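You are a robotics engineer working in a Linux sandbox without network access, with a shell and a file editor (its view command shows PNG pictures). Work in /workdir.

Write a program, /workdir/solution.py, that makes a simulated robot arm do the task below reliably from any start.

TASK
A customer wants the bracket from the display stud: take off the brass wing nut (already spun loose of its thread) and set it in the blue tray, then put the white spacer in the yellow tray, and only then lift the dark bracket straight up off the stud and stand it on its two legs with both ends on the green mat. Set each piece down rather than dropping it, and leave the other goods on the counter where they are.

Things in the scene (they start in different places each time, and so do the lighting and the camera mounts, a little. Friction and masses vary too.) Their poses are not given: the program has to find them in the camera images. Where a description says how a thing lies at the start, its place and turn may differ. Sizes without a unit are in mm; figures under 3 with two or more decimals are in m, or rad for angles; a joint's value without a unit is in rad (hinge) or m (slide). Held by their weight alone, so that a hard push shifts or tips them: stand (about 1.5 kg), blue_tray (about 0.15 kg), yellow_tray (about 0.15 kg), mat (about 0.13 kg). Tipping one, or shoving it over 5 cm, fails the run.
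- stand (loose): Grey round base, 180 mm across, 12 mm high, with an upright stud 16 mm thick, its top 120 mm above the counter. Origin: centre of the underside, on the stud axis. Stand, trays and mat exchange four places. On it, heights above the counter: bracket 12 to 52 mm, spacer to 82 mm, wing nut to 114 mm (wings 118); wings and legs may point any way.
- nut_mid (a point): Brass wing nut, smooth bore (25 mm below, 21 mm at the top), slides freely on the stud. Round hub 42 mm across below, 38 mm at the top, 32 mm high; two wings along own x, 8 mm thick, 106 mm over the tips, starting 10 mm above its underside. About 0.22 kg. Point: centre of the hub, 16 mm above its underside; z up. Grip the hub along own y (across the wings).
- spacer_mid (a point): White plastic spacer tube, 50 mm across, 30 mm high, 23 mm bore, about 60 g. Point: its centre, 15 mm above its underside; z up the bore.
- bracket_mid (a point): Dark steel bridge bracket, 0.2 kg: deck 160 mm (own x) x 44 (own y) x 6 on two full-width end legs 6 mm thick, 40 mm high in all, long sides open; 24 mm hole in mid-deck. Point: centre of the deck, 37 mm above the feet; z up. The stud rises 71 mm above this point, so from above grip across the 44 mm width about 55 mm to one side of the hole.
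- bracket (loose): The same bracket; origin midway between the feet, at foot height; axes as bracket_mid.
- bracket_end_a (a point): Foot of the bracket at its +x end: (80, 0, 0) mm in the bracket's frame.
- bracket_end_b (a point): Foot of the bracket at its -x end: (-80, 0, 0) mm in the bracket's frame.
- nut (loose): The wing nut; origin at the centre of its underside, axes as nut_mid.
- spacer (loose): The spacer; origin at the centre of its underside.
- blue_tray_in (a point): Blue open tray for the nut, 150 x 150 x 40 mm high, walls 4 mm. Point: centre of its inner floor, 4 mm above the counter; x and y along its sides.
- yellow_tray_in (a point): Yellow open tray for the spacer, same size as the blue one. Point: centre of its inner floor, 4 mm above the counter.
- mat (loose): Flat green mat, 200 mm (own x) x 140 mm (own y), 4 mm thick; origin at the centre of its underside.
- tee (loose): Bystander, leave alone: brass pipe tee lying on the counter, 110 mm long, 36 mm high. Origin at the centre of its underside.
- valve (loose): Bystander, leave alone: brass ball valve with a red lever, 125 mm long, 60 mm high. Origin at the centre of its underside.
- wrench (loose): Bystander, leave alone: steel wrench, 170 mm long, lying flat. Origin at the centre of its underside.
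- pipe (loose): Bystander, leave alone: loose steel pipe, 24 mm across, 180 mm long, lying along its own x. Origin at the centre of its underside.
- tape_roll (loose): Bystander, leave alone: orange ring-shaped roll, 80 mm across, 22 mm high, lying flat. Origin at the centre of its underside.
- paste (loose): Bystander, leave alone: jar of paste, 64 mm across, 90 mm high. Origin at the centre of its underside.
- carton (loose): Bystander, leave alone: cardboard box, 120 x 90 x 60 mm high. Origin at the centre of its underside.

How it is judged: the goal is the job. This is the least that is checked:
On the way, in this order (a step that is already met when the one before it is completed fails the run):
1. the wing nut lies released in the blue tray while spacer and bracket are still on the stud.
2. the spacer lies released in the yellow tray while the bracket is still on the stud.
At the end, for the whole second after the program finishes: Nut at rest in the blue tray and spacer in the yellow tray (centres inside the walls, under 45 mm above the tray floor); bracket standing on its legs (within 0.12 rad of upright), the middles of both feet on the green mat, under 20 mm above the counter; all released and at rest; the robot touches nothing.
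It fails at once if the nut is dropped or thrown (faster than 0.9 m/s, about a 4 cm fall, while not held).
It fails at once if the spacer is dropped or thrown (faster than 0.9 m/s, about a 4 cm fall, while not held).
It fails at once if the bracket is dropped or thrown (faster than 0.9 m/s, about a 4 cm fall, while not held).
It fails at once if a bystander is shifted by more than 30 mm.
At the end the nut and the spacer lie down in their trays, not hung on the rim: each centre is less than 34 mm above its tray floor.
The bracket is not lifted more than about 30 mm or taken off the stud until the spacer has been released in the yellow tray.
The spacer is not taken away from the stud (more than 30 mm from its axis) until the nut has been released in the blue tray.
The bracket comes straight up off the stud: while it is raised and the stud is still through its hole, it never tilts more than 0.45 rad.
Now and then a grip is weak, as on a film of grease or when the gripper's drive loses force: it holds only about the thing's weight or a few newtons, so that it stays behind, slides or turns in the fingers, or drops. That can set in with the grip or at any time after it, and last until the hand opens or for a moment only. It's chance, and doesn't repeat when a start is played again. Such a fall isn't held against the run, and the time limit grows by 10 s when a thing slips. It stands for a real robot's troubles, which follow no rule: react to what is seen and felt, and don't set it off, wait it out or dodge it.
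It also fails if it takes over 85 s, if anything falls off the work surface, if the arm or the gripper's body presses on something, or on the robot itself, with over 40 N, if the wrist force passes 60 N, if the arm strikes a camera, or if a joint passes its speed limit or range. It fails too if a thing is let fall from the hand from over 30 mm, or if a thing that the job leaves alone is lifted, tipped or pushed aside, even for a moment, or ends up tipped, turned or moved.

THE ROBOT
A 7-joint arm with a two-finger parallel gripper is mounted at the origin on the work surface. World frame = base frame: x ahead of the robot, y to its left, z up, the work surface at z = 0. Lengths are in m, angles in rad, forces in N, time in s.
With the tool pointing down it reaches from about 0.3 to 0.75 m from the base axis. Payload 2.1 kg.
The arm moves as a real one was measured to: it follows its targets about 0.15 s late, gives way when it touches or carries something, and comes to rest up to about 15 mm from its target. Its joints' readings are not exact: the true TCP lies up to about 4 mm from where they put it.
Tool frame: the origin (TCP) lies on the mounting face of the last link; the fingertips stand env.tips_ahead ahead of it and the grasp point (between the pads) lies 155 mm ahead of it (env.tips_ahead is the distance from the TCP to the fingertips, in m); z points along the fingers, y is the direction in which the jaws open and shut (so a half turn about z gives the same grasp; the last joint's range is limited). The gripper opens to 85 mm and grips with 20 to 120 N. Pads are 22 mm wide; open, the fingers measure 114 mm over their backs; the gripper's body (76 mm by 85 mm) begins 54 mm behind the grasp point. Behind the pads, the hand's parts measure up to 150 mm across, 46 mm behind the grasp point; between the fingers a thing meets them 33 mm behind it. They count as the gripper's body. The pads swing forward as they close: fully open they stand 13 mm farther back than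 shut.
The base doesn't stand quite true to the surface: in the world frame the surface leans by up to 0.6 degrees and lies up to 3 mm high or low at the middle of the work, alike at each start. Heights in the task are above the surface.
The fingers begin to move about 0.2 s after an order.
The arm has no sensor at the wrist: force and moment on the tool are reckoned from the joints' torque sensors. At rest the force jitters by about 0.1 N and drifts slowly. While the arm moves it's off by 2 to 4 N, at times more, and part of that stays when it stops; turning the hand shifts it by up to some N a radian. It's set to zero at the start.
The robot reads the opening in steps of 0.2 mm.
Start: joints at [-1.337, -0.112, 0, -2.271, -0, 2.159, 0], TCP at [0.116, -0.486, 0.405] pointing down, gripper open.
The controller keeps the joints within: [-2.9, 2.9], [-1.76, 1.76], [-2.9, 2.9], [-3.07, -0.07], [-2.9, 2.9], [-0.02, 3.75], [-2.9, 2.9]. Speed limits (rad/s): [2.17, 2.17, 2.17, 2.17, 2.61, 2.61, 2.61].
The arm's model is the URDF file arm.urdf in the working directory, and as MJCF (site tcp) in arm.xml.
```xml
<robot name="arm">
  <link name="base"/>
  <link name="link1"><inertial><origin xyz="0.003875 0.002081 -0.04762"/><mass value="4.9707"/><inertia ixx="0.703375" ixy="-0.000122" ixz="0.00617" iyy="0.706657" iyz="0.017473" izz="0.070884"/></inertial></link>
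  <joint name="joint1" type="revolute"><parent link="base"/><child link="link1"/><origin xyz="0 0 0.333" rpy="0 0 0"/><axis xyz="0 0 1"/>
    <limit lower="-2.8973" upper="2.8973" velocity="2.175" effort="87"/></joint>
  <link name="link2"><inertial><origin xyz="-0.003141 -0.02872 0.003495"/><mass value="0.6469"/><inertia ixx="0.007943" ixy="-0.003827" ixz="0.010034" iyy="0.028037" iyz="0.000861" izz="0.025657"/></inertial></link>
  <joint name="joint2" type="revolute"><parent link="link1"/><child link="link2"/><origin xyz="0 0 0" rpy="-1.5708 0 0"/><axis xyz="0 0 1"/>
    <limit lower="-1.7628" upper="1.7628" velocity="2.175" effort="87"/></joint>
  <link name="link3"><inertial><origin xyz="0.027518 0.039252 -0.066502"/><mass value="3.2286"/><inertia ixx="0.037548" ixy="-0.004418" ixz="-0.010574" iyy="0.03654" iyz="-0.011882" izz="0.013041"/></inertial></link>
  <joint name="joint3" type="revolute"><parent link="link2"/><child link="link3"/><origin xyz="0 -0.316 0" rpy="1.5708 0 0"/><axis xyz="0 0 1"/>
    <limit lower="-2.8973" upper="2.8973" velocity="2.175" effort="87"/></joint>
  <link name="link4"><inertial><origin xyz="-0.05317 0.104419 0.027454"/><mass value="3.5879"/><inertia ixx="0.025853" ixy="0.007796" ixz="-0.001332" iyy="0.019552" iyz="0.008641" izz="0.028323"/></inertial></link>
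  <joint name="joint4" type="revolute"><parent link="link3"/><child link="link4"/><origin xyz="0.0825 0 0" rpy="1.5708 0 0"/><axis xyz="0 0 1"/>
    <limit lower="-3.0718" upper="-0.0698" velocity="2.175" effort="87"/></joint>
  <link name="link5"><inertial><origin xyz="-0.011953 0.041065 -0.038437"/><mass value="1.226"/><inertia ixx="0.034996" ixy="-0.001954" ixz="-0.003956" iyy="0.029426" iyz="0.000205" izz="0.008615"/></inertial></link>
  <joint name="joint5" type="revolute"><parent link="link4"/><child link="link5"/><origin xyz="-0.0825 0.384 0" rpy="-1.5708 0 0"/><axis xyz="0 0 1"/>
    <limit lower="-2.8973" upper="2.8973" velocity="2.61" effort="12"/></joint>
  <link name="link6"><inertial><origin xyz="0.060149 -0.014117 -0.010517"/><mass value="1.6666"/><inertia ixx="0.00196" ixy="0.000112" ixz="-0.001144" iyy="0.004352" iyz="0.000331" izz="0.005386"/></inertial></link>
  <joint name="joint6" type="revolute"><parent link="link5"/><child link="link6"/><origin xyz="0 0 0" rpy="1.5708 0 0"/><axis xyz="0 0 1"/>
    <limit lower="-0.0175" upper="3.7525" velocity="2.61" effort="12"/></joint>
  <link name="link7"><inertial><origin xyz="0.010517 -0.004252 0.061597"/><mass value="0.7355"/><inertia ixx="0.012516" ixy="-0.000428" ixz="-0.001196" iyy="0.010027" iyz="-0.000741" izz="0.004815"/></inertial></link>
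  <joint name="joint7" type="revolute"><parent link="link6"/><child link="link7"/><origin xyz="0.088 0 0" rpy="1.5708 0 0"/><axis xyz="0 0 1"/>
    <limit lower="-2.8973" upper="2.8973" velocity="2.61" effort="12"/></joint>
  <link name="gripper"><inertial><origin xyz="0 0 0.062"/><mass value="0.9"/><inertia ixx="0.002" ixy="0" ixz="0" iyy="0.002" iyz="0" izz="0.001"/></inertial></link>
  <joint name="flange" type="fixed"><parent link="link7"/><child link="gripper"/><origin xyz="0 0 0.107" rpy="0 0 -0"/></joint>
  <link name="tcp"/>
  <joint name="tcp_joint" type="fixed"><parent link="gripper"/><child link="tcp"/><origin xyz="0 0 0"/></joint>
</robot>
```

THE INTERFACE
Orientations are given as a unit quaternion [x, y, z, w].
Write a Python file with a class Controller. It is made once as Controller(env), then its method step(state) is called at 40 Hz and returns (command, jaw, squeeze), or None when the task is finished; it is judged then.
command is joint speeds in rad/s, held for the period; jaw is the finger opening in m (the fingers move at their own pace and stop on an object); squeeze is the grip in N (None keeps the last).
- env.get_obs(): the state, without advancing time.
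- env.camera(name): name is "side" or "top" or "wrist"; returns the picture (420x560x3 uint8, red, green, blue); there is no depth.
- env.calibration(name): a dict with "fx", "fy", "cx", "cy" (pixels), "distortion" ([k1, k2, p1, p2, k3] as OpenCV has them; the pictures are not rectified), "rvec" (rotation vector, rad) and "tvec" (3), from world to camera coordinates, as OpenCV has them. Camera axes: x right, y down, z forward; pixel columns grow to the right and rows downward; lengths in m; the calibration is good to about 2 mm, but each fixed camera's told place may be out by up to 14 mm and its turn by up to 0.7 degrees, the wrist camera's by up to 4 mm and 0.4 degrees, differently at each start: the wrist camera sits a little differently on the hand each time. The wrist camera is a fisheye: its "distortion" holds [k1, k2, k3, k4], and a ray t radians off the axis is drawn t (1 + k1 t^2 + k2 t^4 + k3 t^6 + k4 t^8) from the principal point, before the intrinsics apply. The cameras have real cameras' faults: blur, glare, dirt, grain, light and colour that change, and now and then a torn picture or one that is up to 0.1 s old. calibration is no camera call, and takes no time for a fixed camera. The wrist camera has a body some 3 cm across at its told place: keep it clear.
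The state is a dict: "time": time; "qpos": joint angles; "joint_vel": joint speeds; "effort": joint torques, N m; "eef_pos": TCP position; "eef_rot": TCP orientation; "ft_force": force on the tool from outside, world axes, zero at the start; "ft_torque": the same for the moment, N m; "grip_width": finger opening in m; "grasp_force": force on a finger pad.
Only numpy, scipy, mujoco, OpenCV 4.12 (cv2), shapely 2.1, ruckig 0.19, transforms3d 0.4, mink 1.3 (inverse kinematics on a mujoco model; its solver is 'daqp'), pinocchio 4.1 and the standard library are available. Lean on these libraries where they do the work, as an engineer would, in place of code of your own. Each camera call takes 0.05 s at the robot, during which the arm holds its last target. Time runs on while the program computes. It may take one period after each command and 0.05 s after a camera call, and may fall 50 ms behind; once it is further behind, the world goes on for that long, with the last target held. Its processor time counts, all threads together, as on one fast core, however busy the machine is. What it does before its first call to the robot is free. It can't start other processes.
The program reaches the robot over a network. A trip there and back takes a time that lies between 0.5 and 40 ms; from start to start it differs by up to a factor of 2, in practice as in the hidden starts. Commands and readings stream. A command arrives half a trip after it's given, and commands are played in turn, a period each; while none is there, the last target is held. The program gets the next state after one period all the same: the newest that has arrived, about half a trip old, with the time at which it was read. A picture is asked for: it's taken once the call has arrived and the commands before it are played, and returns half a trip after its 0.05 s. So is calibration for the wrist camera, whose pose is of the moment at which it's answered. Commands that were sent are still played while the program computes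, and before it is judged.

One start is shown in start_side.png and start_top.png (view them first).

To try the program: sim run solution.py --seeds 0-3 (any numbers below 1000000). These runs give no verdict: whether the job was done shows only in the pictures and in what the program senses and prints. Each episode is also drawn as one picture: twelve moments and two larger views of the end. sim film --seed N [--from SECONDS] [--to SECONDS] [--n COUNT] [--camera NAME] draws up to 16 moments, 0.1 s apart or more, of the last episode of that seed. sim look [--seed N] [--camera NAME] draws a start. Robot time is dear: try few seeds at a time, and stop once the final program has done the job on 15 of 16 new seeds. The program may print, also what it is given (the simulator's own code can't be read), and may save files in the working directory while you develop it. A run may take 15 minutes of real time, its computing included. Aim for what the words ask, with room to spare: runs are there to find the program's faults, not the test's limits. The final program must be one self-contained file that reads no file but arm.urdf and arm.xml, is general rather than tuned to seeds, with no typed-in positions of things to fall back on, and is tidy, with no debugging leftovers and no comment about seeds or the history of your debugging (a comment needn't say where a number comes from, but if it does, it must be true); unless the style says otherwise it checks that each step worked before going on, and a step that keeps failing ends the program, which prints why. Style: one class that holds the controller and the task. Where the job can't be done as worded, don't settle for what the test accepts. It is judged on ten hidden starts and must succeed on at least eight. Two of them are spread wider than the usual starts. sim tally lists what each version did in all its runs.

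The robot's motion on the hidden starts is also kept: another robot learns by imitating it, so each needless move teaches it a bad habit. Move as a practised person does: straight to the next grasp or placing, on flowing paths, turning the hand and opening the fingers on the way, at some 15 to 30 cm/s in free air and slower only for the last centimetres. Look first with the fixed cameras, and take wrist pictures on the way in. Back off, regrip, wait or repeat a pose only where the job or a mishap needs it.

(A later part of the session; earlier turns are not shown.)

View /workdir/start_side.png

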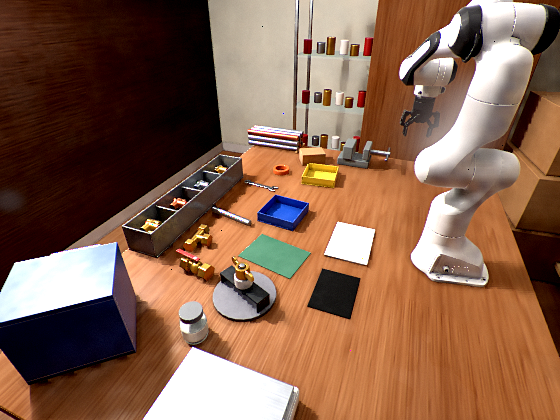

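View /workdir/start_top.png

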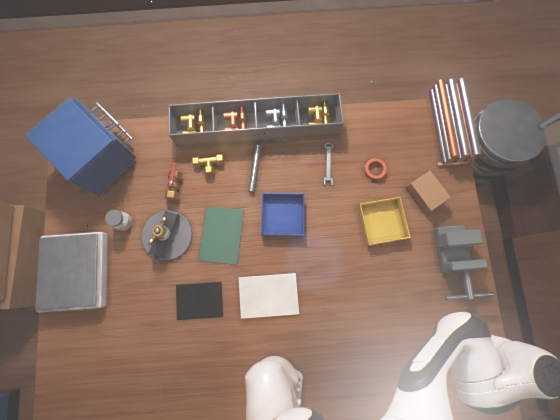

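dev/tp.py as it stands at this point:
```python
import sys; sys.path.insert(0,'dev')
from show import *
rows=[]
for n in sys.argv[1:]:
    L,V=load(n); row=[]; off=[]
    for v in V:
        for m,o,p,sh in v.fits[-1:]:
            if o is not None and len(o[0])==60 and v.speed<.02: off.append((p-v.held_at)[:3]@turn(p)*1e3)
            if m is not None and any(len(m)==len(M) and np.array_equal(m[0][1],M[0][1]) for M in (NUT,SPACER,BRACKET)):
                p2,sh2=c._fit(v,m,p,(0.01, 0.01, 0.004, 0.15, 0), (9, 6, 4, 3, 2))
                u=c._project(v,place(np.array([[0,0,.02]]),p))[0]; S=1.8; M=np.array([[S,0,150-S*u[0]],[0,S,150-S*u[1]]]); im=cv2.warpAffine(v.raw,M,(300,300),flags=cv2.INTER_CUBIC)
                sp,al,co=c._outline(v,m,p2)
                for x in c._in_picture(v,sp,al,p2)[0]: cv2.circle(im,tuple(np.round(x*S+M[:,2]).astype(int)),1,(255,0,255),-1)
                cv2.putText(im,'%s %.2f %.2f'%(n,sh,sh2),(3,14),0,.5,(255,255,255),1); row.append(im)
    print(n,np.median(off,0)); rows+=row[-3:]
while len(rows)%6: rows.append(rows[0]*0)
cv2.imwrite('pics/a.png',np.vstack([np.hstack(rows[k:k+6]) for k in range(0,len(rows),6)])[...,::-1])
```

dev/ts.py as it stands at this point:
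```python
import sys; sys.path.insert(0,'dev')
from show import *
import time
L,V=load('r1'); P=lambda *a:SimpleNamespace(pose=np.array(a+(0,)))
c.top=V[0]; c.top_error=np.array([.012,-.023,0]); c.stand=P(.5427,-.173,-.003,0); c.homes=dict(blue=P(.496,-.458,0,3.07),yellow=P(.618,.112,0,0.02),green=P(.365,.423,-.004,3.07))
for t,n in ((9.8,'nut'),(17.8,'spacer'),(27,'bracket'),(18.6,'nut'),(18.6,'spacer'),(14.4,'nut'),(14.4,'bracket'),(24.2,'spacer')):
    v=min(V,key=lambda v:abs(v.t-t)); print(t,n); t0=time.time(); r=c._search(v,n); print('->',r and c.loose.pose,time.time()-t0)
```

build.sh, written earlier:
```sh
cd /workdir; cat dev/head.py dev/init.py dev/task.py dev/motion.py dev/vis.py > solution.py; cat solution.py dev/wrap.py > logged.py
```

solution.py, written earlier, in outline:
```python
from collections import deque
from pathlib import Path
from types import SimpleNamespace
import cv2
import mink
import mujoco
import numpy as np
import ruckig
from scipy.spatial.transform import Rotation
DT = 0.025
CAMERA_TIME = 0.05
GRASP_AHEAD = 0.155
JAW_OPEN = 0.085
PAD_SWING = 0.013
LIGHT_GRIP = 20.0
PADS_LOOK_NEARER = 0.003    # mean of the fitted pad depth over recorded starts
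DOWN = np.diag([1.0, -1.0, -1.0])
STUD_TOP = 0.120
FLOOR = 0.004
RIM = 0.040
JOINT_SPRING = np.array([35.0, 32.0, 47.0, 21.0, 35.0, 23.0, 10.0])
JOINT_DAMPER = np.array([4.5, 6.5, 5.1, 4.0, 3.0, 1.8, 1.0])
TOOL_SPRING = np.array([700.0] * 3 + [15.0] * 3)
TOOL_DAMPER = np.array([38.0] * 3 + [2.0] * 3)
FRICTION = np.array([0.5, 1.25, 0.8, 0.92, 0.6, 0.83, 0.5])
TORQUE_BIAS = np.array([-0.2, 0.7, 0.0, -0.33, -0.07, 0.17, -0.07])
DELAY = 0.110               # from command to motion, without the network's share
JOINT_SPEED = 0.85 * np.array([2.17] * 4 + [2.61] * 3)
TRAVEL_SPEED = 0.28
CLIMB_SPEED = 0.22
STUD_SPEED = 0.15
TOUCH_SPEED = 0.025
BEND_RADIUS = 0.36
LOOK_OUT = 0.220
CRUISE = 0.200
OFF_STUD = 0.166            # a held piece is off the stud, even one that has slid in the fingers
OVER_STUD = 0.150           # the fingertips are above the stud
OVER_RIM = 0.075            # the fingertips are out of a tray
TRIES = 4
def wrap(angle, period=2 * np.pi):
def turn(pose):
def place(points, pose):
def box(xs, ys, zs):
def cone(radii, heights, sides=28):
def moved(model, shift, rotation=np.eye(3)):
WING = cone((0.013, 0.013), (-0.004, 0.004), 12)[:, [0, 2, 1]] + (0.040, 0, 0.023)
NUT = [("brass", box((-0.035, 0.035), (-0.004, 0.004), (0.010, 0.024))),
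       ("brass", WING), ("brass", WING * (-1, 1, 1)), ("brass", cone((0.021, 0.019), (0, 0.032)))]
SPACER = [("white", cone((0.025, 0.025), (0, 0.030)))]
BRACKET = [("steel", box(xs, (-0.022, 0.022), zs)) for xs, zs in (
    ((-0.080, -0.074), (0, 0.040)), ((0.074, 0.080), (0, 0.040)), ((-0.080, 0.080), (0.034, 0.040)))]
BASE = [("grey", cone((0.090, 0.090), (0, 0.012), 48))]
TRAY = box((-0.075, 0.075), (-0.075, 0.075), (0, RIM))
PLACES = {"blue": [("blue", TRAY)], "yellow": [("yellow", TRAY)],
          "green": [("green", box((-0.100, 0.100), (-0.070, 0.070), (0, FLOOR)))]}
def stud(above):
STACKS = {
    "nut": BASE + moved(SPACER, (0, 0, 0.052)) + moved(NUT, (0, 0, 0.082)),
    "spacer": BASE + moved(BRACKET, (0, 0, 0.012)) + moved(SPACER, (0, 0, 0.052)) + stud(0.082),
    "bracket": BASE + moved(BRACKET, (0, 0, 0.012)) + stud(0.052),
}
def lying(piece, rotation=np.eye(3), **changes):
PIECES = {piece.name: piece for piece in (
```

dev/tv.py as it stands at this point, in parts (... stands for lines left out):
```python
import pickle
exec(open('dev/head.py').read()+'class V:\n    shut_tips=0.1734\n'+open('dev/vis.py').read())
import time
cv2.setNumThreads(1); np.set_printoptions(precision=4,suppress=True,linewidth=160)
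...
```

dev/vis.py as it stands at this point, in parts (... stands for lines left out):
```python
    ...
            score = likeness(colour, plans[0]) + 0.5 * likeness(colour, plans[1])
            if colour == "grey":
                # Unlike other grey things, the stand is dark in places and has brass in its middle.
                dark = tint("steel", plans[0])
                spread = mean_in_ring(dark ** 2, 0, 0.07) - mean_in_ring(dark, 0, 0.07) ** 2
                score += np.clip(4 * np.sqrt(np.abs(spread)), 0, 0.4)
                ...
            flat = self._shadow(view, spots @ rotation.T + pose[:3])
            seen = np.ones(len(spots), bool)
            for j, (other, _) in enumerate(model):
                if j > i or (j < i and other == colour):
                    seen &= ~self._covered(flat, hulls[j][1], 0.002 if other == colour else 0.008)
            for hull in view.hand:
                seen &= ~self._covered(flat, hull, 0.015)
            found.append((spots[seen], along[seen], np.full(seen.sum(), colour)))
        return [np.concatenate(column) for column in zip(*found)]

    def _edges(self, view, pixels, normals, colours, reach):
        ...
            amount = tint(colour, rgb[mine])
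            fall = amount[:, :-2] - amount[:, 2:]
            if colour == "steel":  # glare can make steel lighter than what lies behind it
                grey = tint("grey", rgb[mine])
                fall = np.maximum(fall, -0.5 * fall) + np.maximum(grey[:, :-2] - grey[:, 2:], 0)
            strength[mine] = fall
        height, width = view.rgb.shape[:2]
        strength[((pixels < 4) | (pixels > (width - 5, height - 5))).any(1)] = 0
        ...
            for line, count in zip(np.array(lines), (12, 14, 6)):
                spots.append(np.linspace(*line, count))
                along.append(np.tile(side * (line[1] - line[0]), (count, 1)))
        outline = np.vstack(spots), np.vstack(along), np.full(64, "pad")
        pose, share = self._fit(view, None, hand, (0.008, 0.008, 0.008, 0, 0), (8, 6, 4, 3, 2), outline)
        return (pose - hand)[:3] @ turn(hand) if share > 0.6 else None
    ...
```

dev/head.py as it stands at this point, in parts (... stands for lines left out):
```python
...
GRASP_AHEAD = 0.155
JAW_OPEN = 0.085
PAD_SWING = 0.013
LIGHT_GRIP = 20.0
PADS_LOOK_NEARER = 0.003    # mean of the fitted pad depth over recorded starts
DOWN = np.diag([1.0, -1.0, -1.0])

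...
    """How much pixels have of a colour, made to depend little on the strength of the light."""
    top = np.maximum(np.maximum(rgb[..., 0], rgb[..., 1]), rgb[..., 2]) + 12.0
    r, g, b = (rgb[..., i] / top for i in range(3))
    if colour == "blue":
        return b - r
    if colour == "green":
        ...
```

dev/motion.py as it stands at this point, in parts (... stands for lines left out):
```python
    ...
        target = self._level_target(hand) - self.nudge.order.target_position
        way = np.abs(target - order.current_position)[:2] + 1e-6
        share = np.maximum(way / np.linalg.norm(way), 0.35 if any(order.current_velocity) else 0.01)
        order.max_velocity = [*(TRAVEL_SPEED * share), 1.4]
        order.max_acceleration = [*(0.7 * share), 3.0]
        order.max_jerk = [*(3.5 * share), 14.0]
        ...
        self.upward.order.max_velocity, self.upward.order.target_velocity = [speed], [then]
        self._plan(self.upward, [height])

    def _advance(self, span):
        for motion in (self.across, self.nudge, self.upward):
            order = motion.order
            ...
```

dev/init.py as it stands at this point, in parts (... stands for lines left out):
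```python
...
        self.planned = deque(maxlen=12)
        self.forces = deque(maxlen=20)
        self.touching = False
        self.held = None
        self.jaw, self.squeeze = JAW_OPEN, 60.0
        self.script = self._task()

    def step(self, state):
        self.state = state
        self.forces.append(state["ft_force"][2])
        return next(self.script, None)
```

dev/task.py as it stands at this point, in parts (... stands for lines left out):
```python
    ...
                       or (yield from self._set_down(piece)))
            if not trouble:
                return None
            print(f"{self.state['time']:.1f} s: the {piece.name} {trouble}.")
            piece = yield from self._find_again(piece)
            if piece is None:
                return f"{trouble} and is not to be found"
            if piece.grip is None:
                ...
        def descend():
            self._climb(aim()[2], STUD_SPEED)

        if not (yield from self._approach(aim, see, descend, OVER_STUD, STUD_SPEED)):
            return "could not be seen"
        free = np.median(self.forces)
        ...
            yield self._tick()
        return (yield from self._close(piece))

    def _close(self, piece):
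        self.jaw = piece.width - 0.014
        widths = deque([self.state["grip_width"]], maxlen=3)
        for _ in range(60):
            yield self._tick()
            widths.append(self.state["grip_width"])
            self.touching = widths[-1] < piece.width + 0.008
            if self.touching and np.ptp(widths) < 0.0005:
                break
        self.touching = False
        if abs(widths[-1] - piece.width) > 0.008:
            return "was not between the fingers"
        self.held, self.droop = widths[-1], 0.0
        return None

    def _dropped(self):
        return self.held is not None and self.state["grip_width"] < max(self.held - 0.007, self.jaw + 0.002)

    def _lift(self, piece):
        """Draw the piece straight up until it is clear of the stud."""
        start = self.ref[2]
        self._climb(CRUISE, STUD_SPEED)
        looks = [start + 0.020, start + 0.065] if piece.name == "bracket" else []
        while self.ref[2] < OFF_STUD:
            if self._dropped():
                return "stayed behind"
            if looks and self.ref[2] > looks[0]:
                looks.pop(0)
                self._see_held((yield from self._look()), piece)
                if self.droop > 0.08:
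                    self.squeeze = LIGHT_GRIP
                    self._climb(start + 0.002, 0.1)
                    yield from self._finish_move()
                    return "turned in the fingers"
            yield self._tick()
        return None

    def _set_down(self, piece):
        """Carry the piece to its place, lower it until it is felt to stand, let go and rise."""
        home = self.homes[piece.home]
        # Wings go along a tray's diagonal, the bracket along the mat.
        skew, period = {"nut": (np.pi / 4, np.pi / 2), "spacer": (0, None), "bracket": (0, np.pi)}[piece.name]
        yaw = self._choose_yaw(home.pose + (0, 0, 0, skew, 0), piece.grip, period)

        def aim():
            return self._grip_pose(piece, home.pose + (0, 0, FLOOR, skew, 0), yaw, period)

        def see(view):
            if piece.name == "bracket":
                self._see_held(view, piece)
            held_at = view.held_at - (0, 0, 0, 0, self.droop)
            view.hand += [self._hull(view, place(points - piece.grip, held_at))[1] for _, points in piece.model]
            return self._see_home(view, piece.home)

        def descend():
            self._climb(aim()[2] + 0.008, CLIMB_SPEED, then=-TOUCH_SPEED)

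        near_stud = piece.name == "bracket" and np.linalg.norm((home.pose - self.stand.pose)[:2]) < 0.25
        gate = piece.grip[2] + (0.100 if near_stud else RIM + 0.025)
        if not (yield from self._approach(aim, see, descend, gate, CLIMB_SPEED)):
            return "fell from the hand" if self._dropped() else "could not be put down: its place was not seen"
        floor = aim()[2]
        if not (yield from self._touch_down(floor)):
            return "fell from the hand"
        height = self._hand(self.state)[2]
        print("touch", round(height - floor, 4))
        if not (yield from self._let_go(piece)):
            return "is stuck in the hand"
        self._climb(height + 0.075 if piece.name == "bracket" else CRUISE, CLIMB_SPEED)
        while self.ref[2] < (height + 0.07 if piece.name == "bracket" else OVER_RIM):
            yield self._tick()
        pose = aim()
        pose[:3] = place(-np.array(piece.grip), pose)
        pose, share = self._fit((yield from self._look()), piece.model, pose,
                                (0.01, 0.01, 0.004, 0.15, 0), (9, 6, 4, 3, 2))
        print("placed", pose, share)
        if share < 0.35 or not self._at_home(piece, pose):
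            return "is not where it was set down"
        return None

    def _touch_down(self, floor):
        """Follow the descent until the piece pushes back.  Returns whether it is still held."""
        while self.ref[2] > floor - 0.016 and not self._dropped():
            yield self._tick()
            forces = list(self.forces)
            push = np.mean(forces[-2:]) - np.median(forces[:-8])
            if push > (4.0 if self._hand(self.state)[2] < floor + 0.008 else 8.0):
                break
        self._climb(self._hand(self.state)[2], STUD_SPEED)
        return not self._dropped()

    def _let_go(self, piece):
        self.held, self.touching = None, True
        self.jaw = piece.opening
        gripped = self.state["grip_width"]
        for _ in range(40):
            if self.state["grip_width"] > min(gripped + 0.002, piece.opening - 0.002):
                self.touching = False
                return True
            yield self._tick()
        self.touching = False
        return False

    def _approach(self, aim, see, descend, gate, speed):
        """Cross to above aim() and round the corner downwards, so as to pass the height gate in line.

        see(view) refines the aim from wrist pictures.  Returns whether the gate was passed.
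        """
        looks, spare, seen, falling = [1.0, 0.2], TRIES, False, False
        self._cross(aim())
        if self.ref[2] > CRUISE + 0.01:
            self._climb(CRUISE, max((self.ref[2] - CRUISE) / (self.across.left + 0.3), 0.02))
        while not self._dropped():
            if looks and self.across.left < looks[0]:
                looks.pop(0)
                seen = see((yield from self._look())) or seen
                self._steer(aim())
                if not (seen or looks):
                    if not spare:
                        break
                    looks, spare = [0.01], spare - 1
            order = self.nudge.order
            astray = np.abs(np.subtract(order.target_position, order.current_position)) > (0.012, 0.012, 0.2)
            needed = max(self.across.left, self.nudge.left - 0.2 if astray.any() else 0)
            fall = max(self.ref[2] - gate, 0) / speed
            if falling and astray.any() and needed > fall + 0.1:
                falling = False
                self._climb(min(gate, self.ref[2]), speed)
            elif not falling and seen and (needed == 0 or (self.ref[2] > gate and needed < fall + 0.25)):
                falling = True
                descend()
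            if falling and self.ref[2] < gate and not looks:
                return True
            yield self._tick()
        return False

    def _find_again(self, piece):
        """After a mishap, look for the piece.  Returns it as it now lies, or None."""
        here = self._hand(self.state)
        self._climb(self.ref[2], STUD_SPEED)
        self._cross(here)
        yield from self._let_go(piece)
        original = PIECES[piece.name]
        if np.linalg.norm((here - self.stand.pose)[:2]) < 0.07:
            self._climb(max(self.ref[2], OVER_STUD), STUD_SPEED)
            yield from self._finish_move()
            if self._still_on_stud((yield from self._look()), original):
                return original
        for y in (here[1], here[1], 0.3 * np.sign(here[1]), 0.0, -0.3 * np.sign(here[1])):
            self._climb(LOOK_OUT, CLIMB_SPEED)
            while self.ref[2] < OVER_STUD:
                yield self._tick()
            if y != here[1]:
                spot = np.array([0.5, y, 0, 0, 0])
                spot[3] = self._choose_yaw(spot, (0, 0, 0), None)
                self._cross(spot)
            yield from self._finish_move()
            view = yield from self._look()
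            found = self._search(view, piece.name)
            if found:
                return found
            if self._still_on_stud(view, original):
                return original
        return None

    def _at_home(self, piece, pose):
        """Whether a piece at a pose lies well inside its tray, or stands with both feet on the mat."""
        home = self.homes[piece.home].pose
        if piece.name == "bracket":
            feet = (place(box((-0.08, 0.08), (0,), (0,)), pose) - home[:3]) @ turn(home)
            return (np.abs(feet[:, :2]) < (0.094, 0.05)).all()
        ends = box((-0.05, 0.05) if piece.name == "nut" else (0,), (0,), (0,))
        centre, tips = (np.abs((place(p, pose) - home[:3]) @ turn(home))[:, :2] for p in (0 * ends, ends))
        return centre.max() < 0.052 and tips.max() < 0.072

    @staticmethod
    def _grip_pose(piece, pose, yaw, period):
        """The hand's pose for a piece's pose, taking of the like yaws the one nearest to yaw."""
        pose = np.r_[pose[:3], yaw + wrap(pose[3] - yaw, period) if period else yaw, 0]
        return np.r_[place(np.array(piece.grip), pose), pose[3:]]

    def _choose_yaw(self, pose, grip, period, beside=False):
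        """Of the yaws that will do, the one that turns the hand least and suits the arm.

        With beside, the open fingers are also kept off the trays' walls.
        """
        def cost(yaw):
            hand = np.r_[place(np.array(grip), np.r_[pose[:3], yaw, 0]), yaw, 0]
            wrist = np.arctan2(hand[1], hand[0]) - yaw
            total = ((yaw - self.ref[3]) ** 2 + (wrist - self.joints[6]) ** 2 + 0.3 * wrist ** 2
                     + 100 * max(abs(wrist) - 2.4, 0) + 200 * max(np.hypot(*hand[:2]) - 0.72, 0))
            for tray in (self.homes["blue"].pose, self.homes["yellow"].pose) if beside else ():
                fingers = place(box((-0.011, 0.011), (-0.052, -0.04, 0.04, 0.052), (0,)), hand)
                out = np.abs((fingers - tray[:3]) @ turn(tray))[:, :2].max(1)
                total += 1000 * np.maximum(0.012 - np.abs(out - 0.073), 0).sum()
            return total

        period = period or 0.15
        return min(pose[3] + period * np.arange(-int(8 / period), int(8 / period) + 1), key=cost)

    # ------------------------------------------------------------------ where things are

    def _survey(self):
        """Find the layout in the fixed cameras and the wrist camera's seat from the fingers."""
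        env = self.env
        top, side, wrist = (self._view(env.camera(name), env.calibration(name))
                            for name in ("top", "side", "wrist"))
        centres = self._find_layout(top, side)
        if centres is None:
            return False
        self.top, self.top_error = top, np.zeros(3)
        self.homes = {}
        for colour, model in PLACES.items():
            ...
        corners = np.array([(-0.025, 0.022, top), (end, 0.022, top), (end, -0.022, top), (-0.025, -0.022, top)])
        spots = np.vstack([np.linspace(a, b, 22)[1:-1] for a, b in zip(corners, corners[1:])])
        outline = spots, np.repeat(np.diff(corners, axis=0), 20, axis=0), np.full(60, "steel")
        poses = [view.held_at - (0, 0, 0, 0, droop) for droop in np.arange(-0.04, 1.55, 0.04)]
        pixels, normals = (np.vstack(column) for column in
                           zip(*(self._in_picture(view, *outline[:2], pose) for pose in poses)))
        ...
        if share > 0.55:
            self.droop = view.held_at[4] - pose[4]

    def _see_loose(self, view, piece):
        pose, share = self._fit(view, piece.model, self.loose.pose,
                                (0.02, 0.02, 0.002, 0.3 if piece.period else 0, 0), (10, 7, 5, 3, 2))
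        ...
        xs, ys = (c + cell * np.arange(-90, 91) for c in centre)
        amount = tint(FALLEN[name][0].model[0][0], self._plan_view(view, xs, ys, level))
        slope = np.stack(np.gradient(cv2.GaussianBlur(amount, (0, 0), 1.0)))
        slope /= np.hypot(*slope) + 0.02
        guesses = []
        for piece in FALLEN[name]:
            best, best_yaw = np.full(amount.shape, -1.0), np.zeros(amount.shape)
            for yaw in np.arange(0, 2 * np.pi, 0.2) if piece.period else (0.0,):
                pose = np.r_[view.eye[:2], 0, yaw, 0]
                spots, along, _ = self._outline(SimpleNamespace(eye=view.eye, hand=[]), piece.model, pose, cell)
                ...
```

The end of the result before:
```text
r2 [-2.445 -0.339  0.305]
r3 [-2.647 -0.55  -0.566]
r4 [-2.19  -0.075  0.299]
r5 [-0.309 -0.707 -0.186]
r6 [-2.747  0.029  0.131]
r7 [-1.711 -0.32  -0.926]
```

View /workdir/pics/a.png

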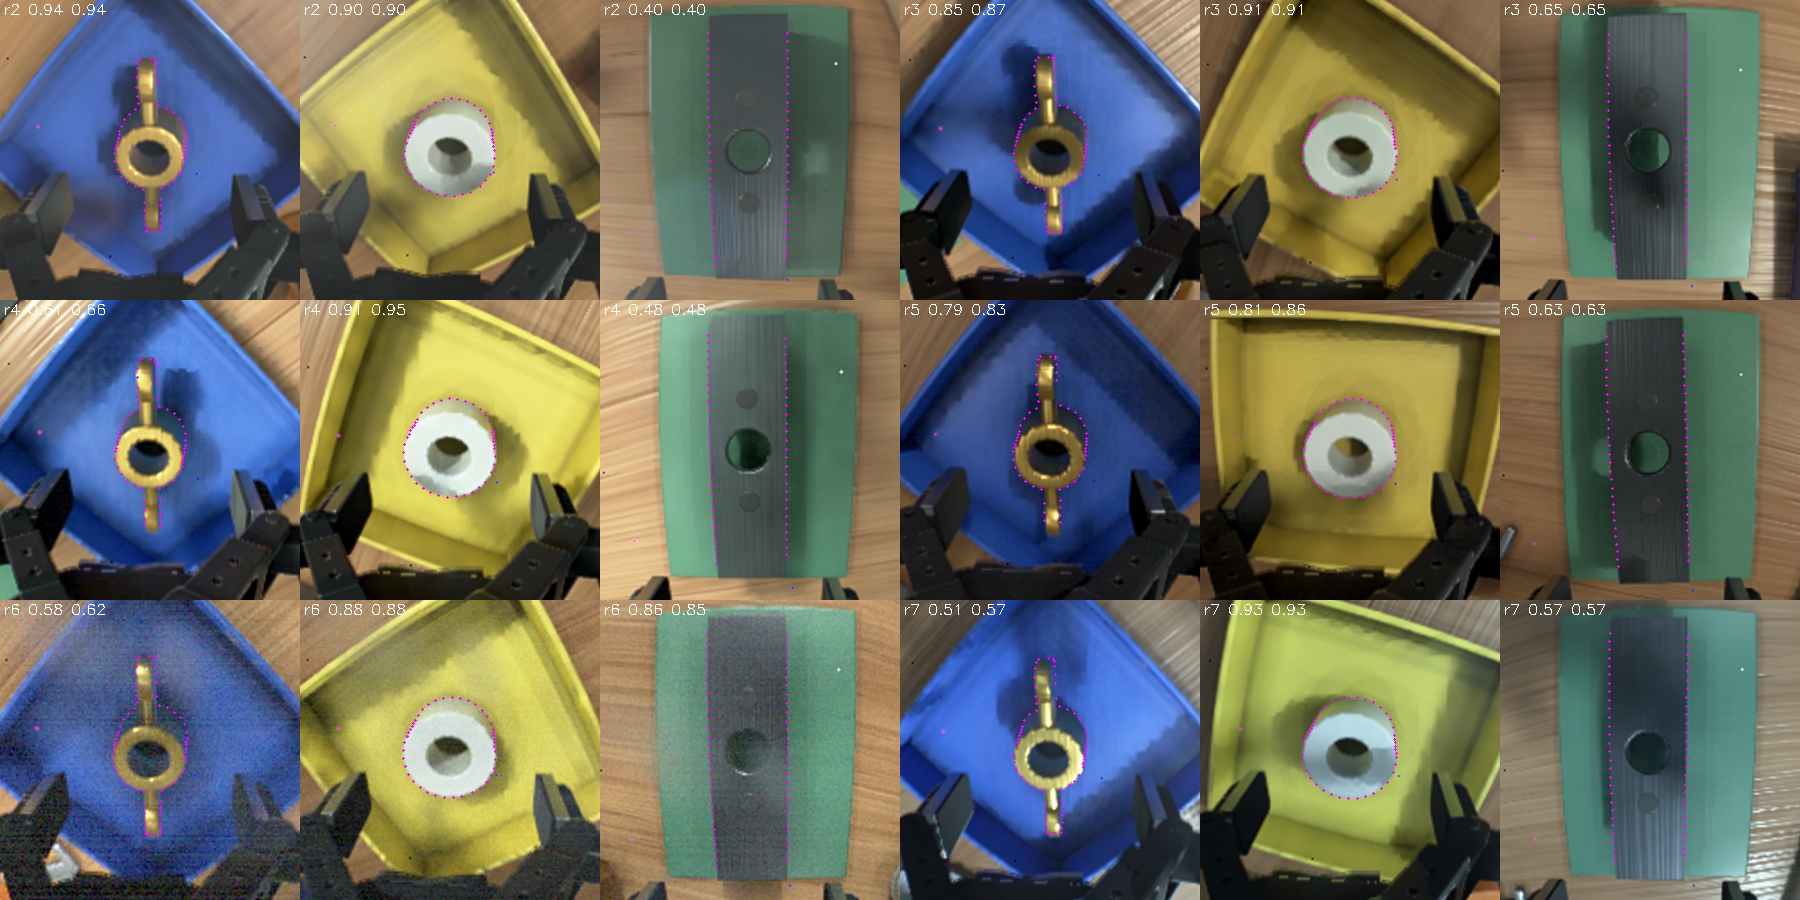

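```bash
cd /workdir; python - <<'E'
def sub(s,a,b,n=1):
    assert s.count(a)>=1,a
    return s.replace(a,b)
s=open('dev/vis.py').read()
s=sub(s,'''                if j > i or (j < i and other == colour):
                    seen &= ~self._covered(flat, hulls[j][1], 0.002 if other == colour else 0.008)
''','''                if j > i:
                    seen &= ~self._covered(flat, hulls[j][1], 0.002 if other == colour else 0.008)
                elif j < i and other == colour:
                    seen &= ~self._covered(flat, hulls[j][1], -0.002)
''')
s=sub(s,'''                grey = tint("grey", rgb[mine])
                fall = np.maximum(fall, -0.5 * fall) + np.maximum(grey[:, :-2] - grey[:, 2:], 0)
''','''                dark = tint("dark", rgb[mine])
                darker = dark[:, :-2] - dark[:, 2:]
                fall = np.maximum(darker, -0.5 * darker) + np.abs(fall - darker)
''')
s=sub(s,'dark = tint("steel", plans[0])','dark = tint("dark", plans[0])')
s=sub(s,'np.full(64, "pad")','np.full(64, "dark")')
open('dev/vis.py','w').write(s)

s=open('dev/head.py').read()
a=s.index('    if colour == "blue":'); 
s=s[:a]+'''    if colour in ("blue", "grey"):  # both stand out from the wooden counter by being colder
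        return b - r
    if colour == "green":
        return g - r
    if colour in ("yellow", "brass"):
        return np.minimum(r, g) - b - (1.0 if colour == "yellow" else 0.4) * np.abs(r - g)
    light = 0.5 * np.log(top * (r + g + b) + 30.0)
    return {"white": light + b - r, "steel": 1.5 * (b - g) - light, "dark": -light}[colour]


'''
s=s.replace("LIGHT_GRIP = 20.0\n","").replace("TRIES = 4","\nTRIES = 5")
open('dev/head.py','w').write(s)

s=open('dev/motion.py').read()
s=sub(s,"(TRAVEL_SPEED * share), 1.4]","(TRAVEL_SPEED * share), 1.2]")
s=sub(s,'''    def _advance(''','''    def _halt(self):
        """Come to rest a little further on."""
        x, y, yaw = np.add(self.across.order.target_position, self.nudge.order.target_position)
        if self.across.left > 0.6:
            x, y, yaw = self.ref[[0, 1, 3]] + 0.32 * np.array(self.across.order.current_velocity)
            self._cross(np.array([x, y, 0, yaw]))
        speed = self.upward.order.current_velocity[0]
        self._climb(self.ref[2] + speed * (0.1 + abs(speed) / 1.4), CLIMB_SPEED)

    def _advance(''').replace('''        x, y, yaw = np.add(self.across.order.target_position, self.nudge.order.target_position)
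        if self.across.left > 0.6''','''        if self.across.left > 0.6''')
open('dev/motion.py','w').write(s)

s=open('dev/init.py').read()
s=sub(s,'''        self.forces.append(state["ft_force"][2])
''','''        self.forces.append(state["ft_force"][2])
        weak = self.held is not None and state["grasp_force"] < 0.6 * self.squeeze
        self.weak_periods = self.weak_periods + 1 if weak else 0
        self.shaken = self.shaken or weak
''')
s=sub(s,"        self.held = None\n","        self.held, self.weak_periods, self.shaken, self.droop = None, 0, False, 0.0\n")
open('dev/init.py','w').write(s)

s=open('dev/task.py').read()
s=sub(s,'''            print(f"{self.state['time']:.1f} s: the {piece.name} {trouble}.")
            piece = yield from self._find_again(piece)
''','''            print(f"{self.state['time']:.1f} s: the {piece.name} {trouble}.")
            piece = yield from self._find_again(piece)
''')
s=sub(s,"self._approach(aim, see, descend, OVER_STUD, STUD_SPEED)","self._approach(aim, see, descend, lambda: OVER_STUD, STUD_SPEED)")
a=s.index('    def _close'); b=s.index('    def _at_home')
s=s[:a]+'''    def _close(self, piece):
        self.jaw = piece.width - 0.016
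        widths = deque([self.state["grip_width"]], maxlen=3)
        for _ in range(50):
            yield self._tick()
            widths.append(self.state["grip_width"])
            self.touching = widths[-1] < piece.width + 0.012
            if self.touching and np.ptp(widths) < 0.0005:
                break
        self.touching = False
        if not self.jaw + 0.004 < widths[-1] < piece.width + 0.012:
            return "was not between the fingers"
        self.held, self.shaken, self.droop = widths[-1], False, 0.0
        return None

    def _dropped(self):
        return self.held is not None and self.state["grip_width"] < self.jaw + 0.003

    def _push(self):
        """By how much the upward force on the hand has just grown."""
        forces = list(self.forces)
        return np.mean(forces[-2:]) - np.median(forces[:-8])

    def _lift(self, piece):
        """Draw the piece straight up until it is clear of the stud; put it back if the grip fails."""
        start = self.ref[2]
        self._climb(CRUISE, STUD_SPEED)
        looks = [start + 0.025, start + 0.070] if piece.name == "bracket" else []
        may_return = True
        while self.ref[2] < OFF_STUD:
            if self._dropped():
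                return "slid out of the fingers"
            if looks and self.ref[2] > looks[0]:
                looks.pop(0)
                self._see_held((yield from self._look()), piece)
            if may_return and (self.weak_periods > 2 or self.droop > 0.15):
                if (yield from self._put_back(start)):
                    return "was not held firmly"
                may_return = False
                self._climb(CRUISE, STUD_SPEED)
            yield self._tick()
        return None

    def _put_back(self, start):
        """Lower the piece to where it was lifted from.  Returns whether it got there, or fell there."""
        self._climb(start, 0.07)
        while self.upward.left > 0 and not self._dropped():
            yield self._tick()
            if self._push() > 6.0 and self.upward.order.current_velocity[0] < 0:
                height = self._hand(self.state)[2]
                self._climb(height, STUD_SPEED)
                return height < start + 0.028
        return True

    def _set_down(self, piece):
        """Carry the piece to its place, lower it until it is felt to stand, let go and rise."""
        home = self.homes[piece.home]
        # Wings go along a tray's diagonal, the bracket along the mat.
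        skew, period = {"nut": (np.pi / 4, np.pi / 2), "spacer": (0, None), "bracket": (0, np.pi)}[piece.name]
        yaw = self._choose_yaw(home.pose + (0, 0, 0, skew, 0), piece.grip, period)

        def aim():
            hand = self._grip_pose(piece, home.pose + (0, 0, FLOOR, skew, 0), yaw, period)
            if self.droop > 0.1:  # a bracket that has turned in the fingers lands on its free end
                arm = np.add(piece.grip, (0.08, 0, 0))
                hand[:3] += turn(hand - (0, 0, 0, 0, self.droop)) @ arm - turn(hand) @ arm
            return hand

        def see(view):
            if piece.name == "bracket":
                self._see_held(view, piece)
            held_at = view.held_at - (0, 0, 0, 0, self.droop)
            view.hand += [self._hull(view, place(points - piece.grip, held_at))[1] for _, points in piece.model]
            # If glare hides the place to the last, the fixed camera's sighting will do.
            return (self.across.left < 1.0 and self._see_home(view, piece.home)) or self.across.left == 0

        def descend():
            self._climb(aim()[2] + 0.007, CLIMB_SPEED, then=-TOUCH_SPEED)

        if not (yield from self._approach(aim, see, descend, lambda: aim()[2] + RIM + 0.02, CLIMB_SPEED, piece)):
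            return "fell from the hand"
        while self.droop > 0.1 and not self._dropped():
            self._steer(aim())
            self._climb(aim()[2] - 0.003, 0.1)
            yield from self._finish_move()
            self.droop -= 0.3
            if self.droop <= 0.1:
                self._steer(aim())
                self._climb(self.ref[2] - 0.002, TOUCH_SPEED, then=-TOUCH_SPEED)
        if not (yield from self._touch_down(aim()[2])):
            return "fell from the hand"
        print("touch", round(self._hand(self.state)[2] - aim()[2], 4))
        if not (yield from self._let_go(piece)):
            return "is stuck in the hand"
        expected = aim()
        expected[:3] = place(-np.array(piece.grip), expected)
        return (yield from self._check_placed(piece, expected))

    def _touch_down(self, floor):
        """Follow the descent until the piece pushes back.  Returns whether it is still held."""
        while self.ref[2] > floor - 0.016 and not self._dropped():
            yield self._tick()
            if self._push() > (4.0 if self._hand(self.state)[2] < floor + 0.008 else 8.0):
                break
        self._climb(self._hand(self.state)[2], STUD_SPEED)
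        return not self._dropped()

    def _let_go(self, piece):
        """Open the fingers.  Returns, once they have begun to part, whether they did."""
        self.held, self.touching, self.jaw = None, True, piece.opening
        parted = min(self.state["grip_width"] + 0.002, piece.opening - 0.002)
        for _ in range(40):
            if self.state["grip_width"] > parted:
                break
            yield self._tick()
        self.touching = False
        return self.state["grip_width"] > parted

    def _check_placed(self, piece, expected):
        """Rise from a piece that was let go, and see on the way that it lies in its place."""
        last = piece.name == "bracket"
        clear = self.ref[2] + 0.07 if last else OVER_RIM
        self._climb(clear + 0.005 if last else CRUISE, CLIMB_SPEED)
        while self.ref[2] < clear:
            yield self._tick()
        for _ in range(3):
            pose, share = self._fit((yield from self._look()), piece.model, expected,
                                    (0.01, 0.01, 0.004, 0.15, 0), (9, 6, 4, 3, 2))
            print("placed", pose.round(3), round(share, 2))
            if share > 0.35 and self._at_home(piece, pose):
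                return None
        return "is not seen where it was set down"

    def _approach(self, aim, see, descend, gate, speed, load=None):
        """Cross to above aim() and round the corner downwards, to pass the height gate() in line.

        see(view) refines the aim from wrist pictures.  A load is carried low once it is past the
        stud.  Returns whether the gate was passed.
        """
        looks, spare, seen, falling, level = [1.0, 0.2], TRIES, False, False, None
        last_look = self.state["time"]
        self._cross(aim())
        if self.ref[2] > CRUISE + 0.01:
            self._climb(CRUISE, max((self.ref[2] - CRUISE) / (self.across.left + 0.3), 0.02))
        while not self._dropped():
            due = looks and self.across.left < looks[0]
            watch = load and load.name == "bracket" and self.shaken and self.state["time"] > last_look + 0.3
            if due or watch:
                looks, last_look = looks[1:] if due else looks, self.state["time"]
                seen = see((yield from self._look())) or seen
                self._steer(aim())
                if not (seen or looks):
                    if not spare:
                        break
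                    looks, spare = [0.01], spare - 1

            height = gate()
            free = load is None or self._past_stud(load, aim()) or self.across.left == 0
            if load and free and (level is None or height > level + 0.01):
                rate = CLIMB_SPEED if height > self.ref[2] else (self.ref[2] - height) / (self.across.left + 0.2)
                level, falling = height, False
                self._climb(height + 0.015, np.clip(rate, 0.08, CLIMB_SPEED))

            order = self.nudge.order
            astray = np.abs(np.subtract(order.target_position, order.current_position)) > (0.012, 0.012, 0.2)
            needed = max(self.across.left, self.nudge.left - 0.2 if astray.any() else 0)
            fall = max(self.ref[2] - height, 0) / speed
            if falling and astray.any() and needed > fall + 0.1:
                falling = False
                self._climb(min(height, self.ref[2]), speed)
            elif seen and free and not falling and (needed == 0 or (fall > 0 and needed < fall + 0.25)):
                falling = True
                descend()
            if falling and fall == 0 and not looks:
                return True
            yield self._tick()
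        return False

    def _past_stud(self, piece, hand):
        """Whether the rest of a held piece's way to a hand pose keeps well away from the stud."""
        ends = [place(-np.array(piece.grip), pose)[:2] for pose in (self.ref, hand)]
        way = np.linspace(*ends, 30) - self.stand.pose[:2]
        return np.linalg.norm(way, axis=1).min() > (0.12 if piece.name == "bracket" else 0.09)

    def _find_again(self, piece):
        """After a mishap, stop and look for the piece.  Returns it as it now lies, or None."""
        slipped = self.held is not None
        self._halt()
        yield from self._let_go(piece)
        seated = PIECES[piece.name]
        if np.linalg.norm((self.ref - self.stand.pose)[:2]) < 0.07:
            if not slipped:
                self._climb(CRUISE, STUD_SPEED)
            yield from self._finish_move()
            if self._still_on_stud((yield from self._look()), seated):
                return seated
        self._climb(LOOK_OUT, CLIMB_SPEED)
        side = np.sign(self.ref[1])
        for y in (None, None, 0.35 * side, 0.0, -0.35 * side):
            if y is not None:
                spot = np.array([0.5, y, 0, 0, 0])
                spot[3] = self._choose_yaw(spot, (0, 0, 0), None)
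                self._cross(spot)
            yield from self._finish_move()
            view = yield from self._look()
            found = self._search(view, piece.name)
            if found or self._still_on_stud(view, seated):
                return found or seated
        return None

'''+s[b:]
a=s.index('        poses = [view.held_at'); b=s.index('    def _see_loose')
s=s[:a]+'''
        def fit(droop):
            return self._fit(view, None, view.held_at - (0, 0, 0, 0, droop),
                             (0.004, 0.004, 0.003, 0.04, 0.2), (8, 5, 3, 2), outline)

        pose, share = fit(self.droop)
        if share < 0.8:
            pose, share = max([(pose, share)] + [fit(droop) for droop in np.arange(0, 1.55, 0.15)],
                              key=lambda found: found[1])
        print("held", (view.held_at - pose).round(3), round(share, 2))
        if share > 0.7:
            self.droop = view.held_at[4] - pose[4]

'''+s[b:]
s=sub(s,'''        slope /= np.hypot(*slope) + 0.02
''','''        slope /= np.hypot(*slope) + 0.02
        cells = self._shadow(view, np.stack(np.meshgrid(xs, ys, [level], indexing="ij"), -1).reshape(-1, 3))
        for hull in view.hand:
            slope[:, self._covered(cells, hull, 0.03).reshape(amount.shape)] = 0
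''')
open('dev/task.py','w').write(s)
E
sh dev/build.sh; python dev/tp.py r2 r3 r4 r5 r6 r7; python dev/ts.py | grep -v guess
cat > dev/fuzz.py <<'E'
import sys; sys.path.insert(0,'.')
from solution import *
rng=np.random.default_rng(0); bad=0
for k in range(4000):
    c=Controller(SimpleNamespace(tips_ahead=.1734)) if k==0 or fresh else c
    fresh=False
    try:
        if k==0 or not hasattr(c,'ref'):
            c.across.order.current_position=[.4,0,0]; c.upward.order.current_position=[.2]; c._advance(.025)
        g=np.r_[rng.uniform(.3,.7),rng.uniform(-.5,.5),0,rng.uniform(-3,3)]
        if rng.random()<.2: g=c.ref[:4]+rng.normal(size=4)*10.**rng.integers(-12,-2)
        c._cross(g)
        for j in range(int(rng.uniform(20,160))):
            c._advance(.025); r=rng.random()
            if r<.03: c._steer(g+rng.normal(size=4)*[.004,.004,0,.05])
            elif r<.05: c._climb(rng.uniform(.03,.2),rng.choice([.025,.07,.15,.22]),rng.choice([0,-.025]))
            elif r<.053: c._halt()
    except Exception as e:
        bad+=1; fresh=True
        if bad<4: print(str(e)[:700])
print('bad',bad)
E
python dev/fuzz.py
```

View /workdir/pics/a.png

```text
r2 [-2.445 -0.339  0.305]
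r3 [-2.647 -0.55  -0.566]
r4 [-2.19  -0.075  0.299]
r5 [-0.309 -0.707 -0.186]
r6 [-2.747  0.029  0.131]
r7 [-1.711 -0.32  -0.926]
9.8 nut
-> [ 0.494 -0.463  0.004  3.857  0.   ] 0.9734902381896973
17.8 spacer
-> [ 0.618  0.105  0.004 -0.023  0.   ] 0.43538641929626465
27 bracket
-> [0.364 0.426 0.002 6.217 0.   ] 1.3351480960845947
18.6 nut
-> None 0.94392991065979
18.6 spacer
-> None 0.41338515281677246
14.4 nut
-> None 1.047888994216919
14.4 bracket
-> [0.689 0.114 0.004 1.6   0.   ] 0.9669570922851562
24.2 spacer
-> None 0.2662031650543213
bad 0
```

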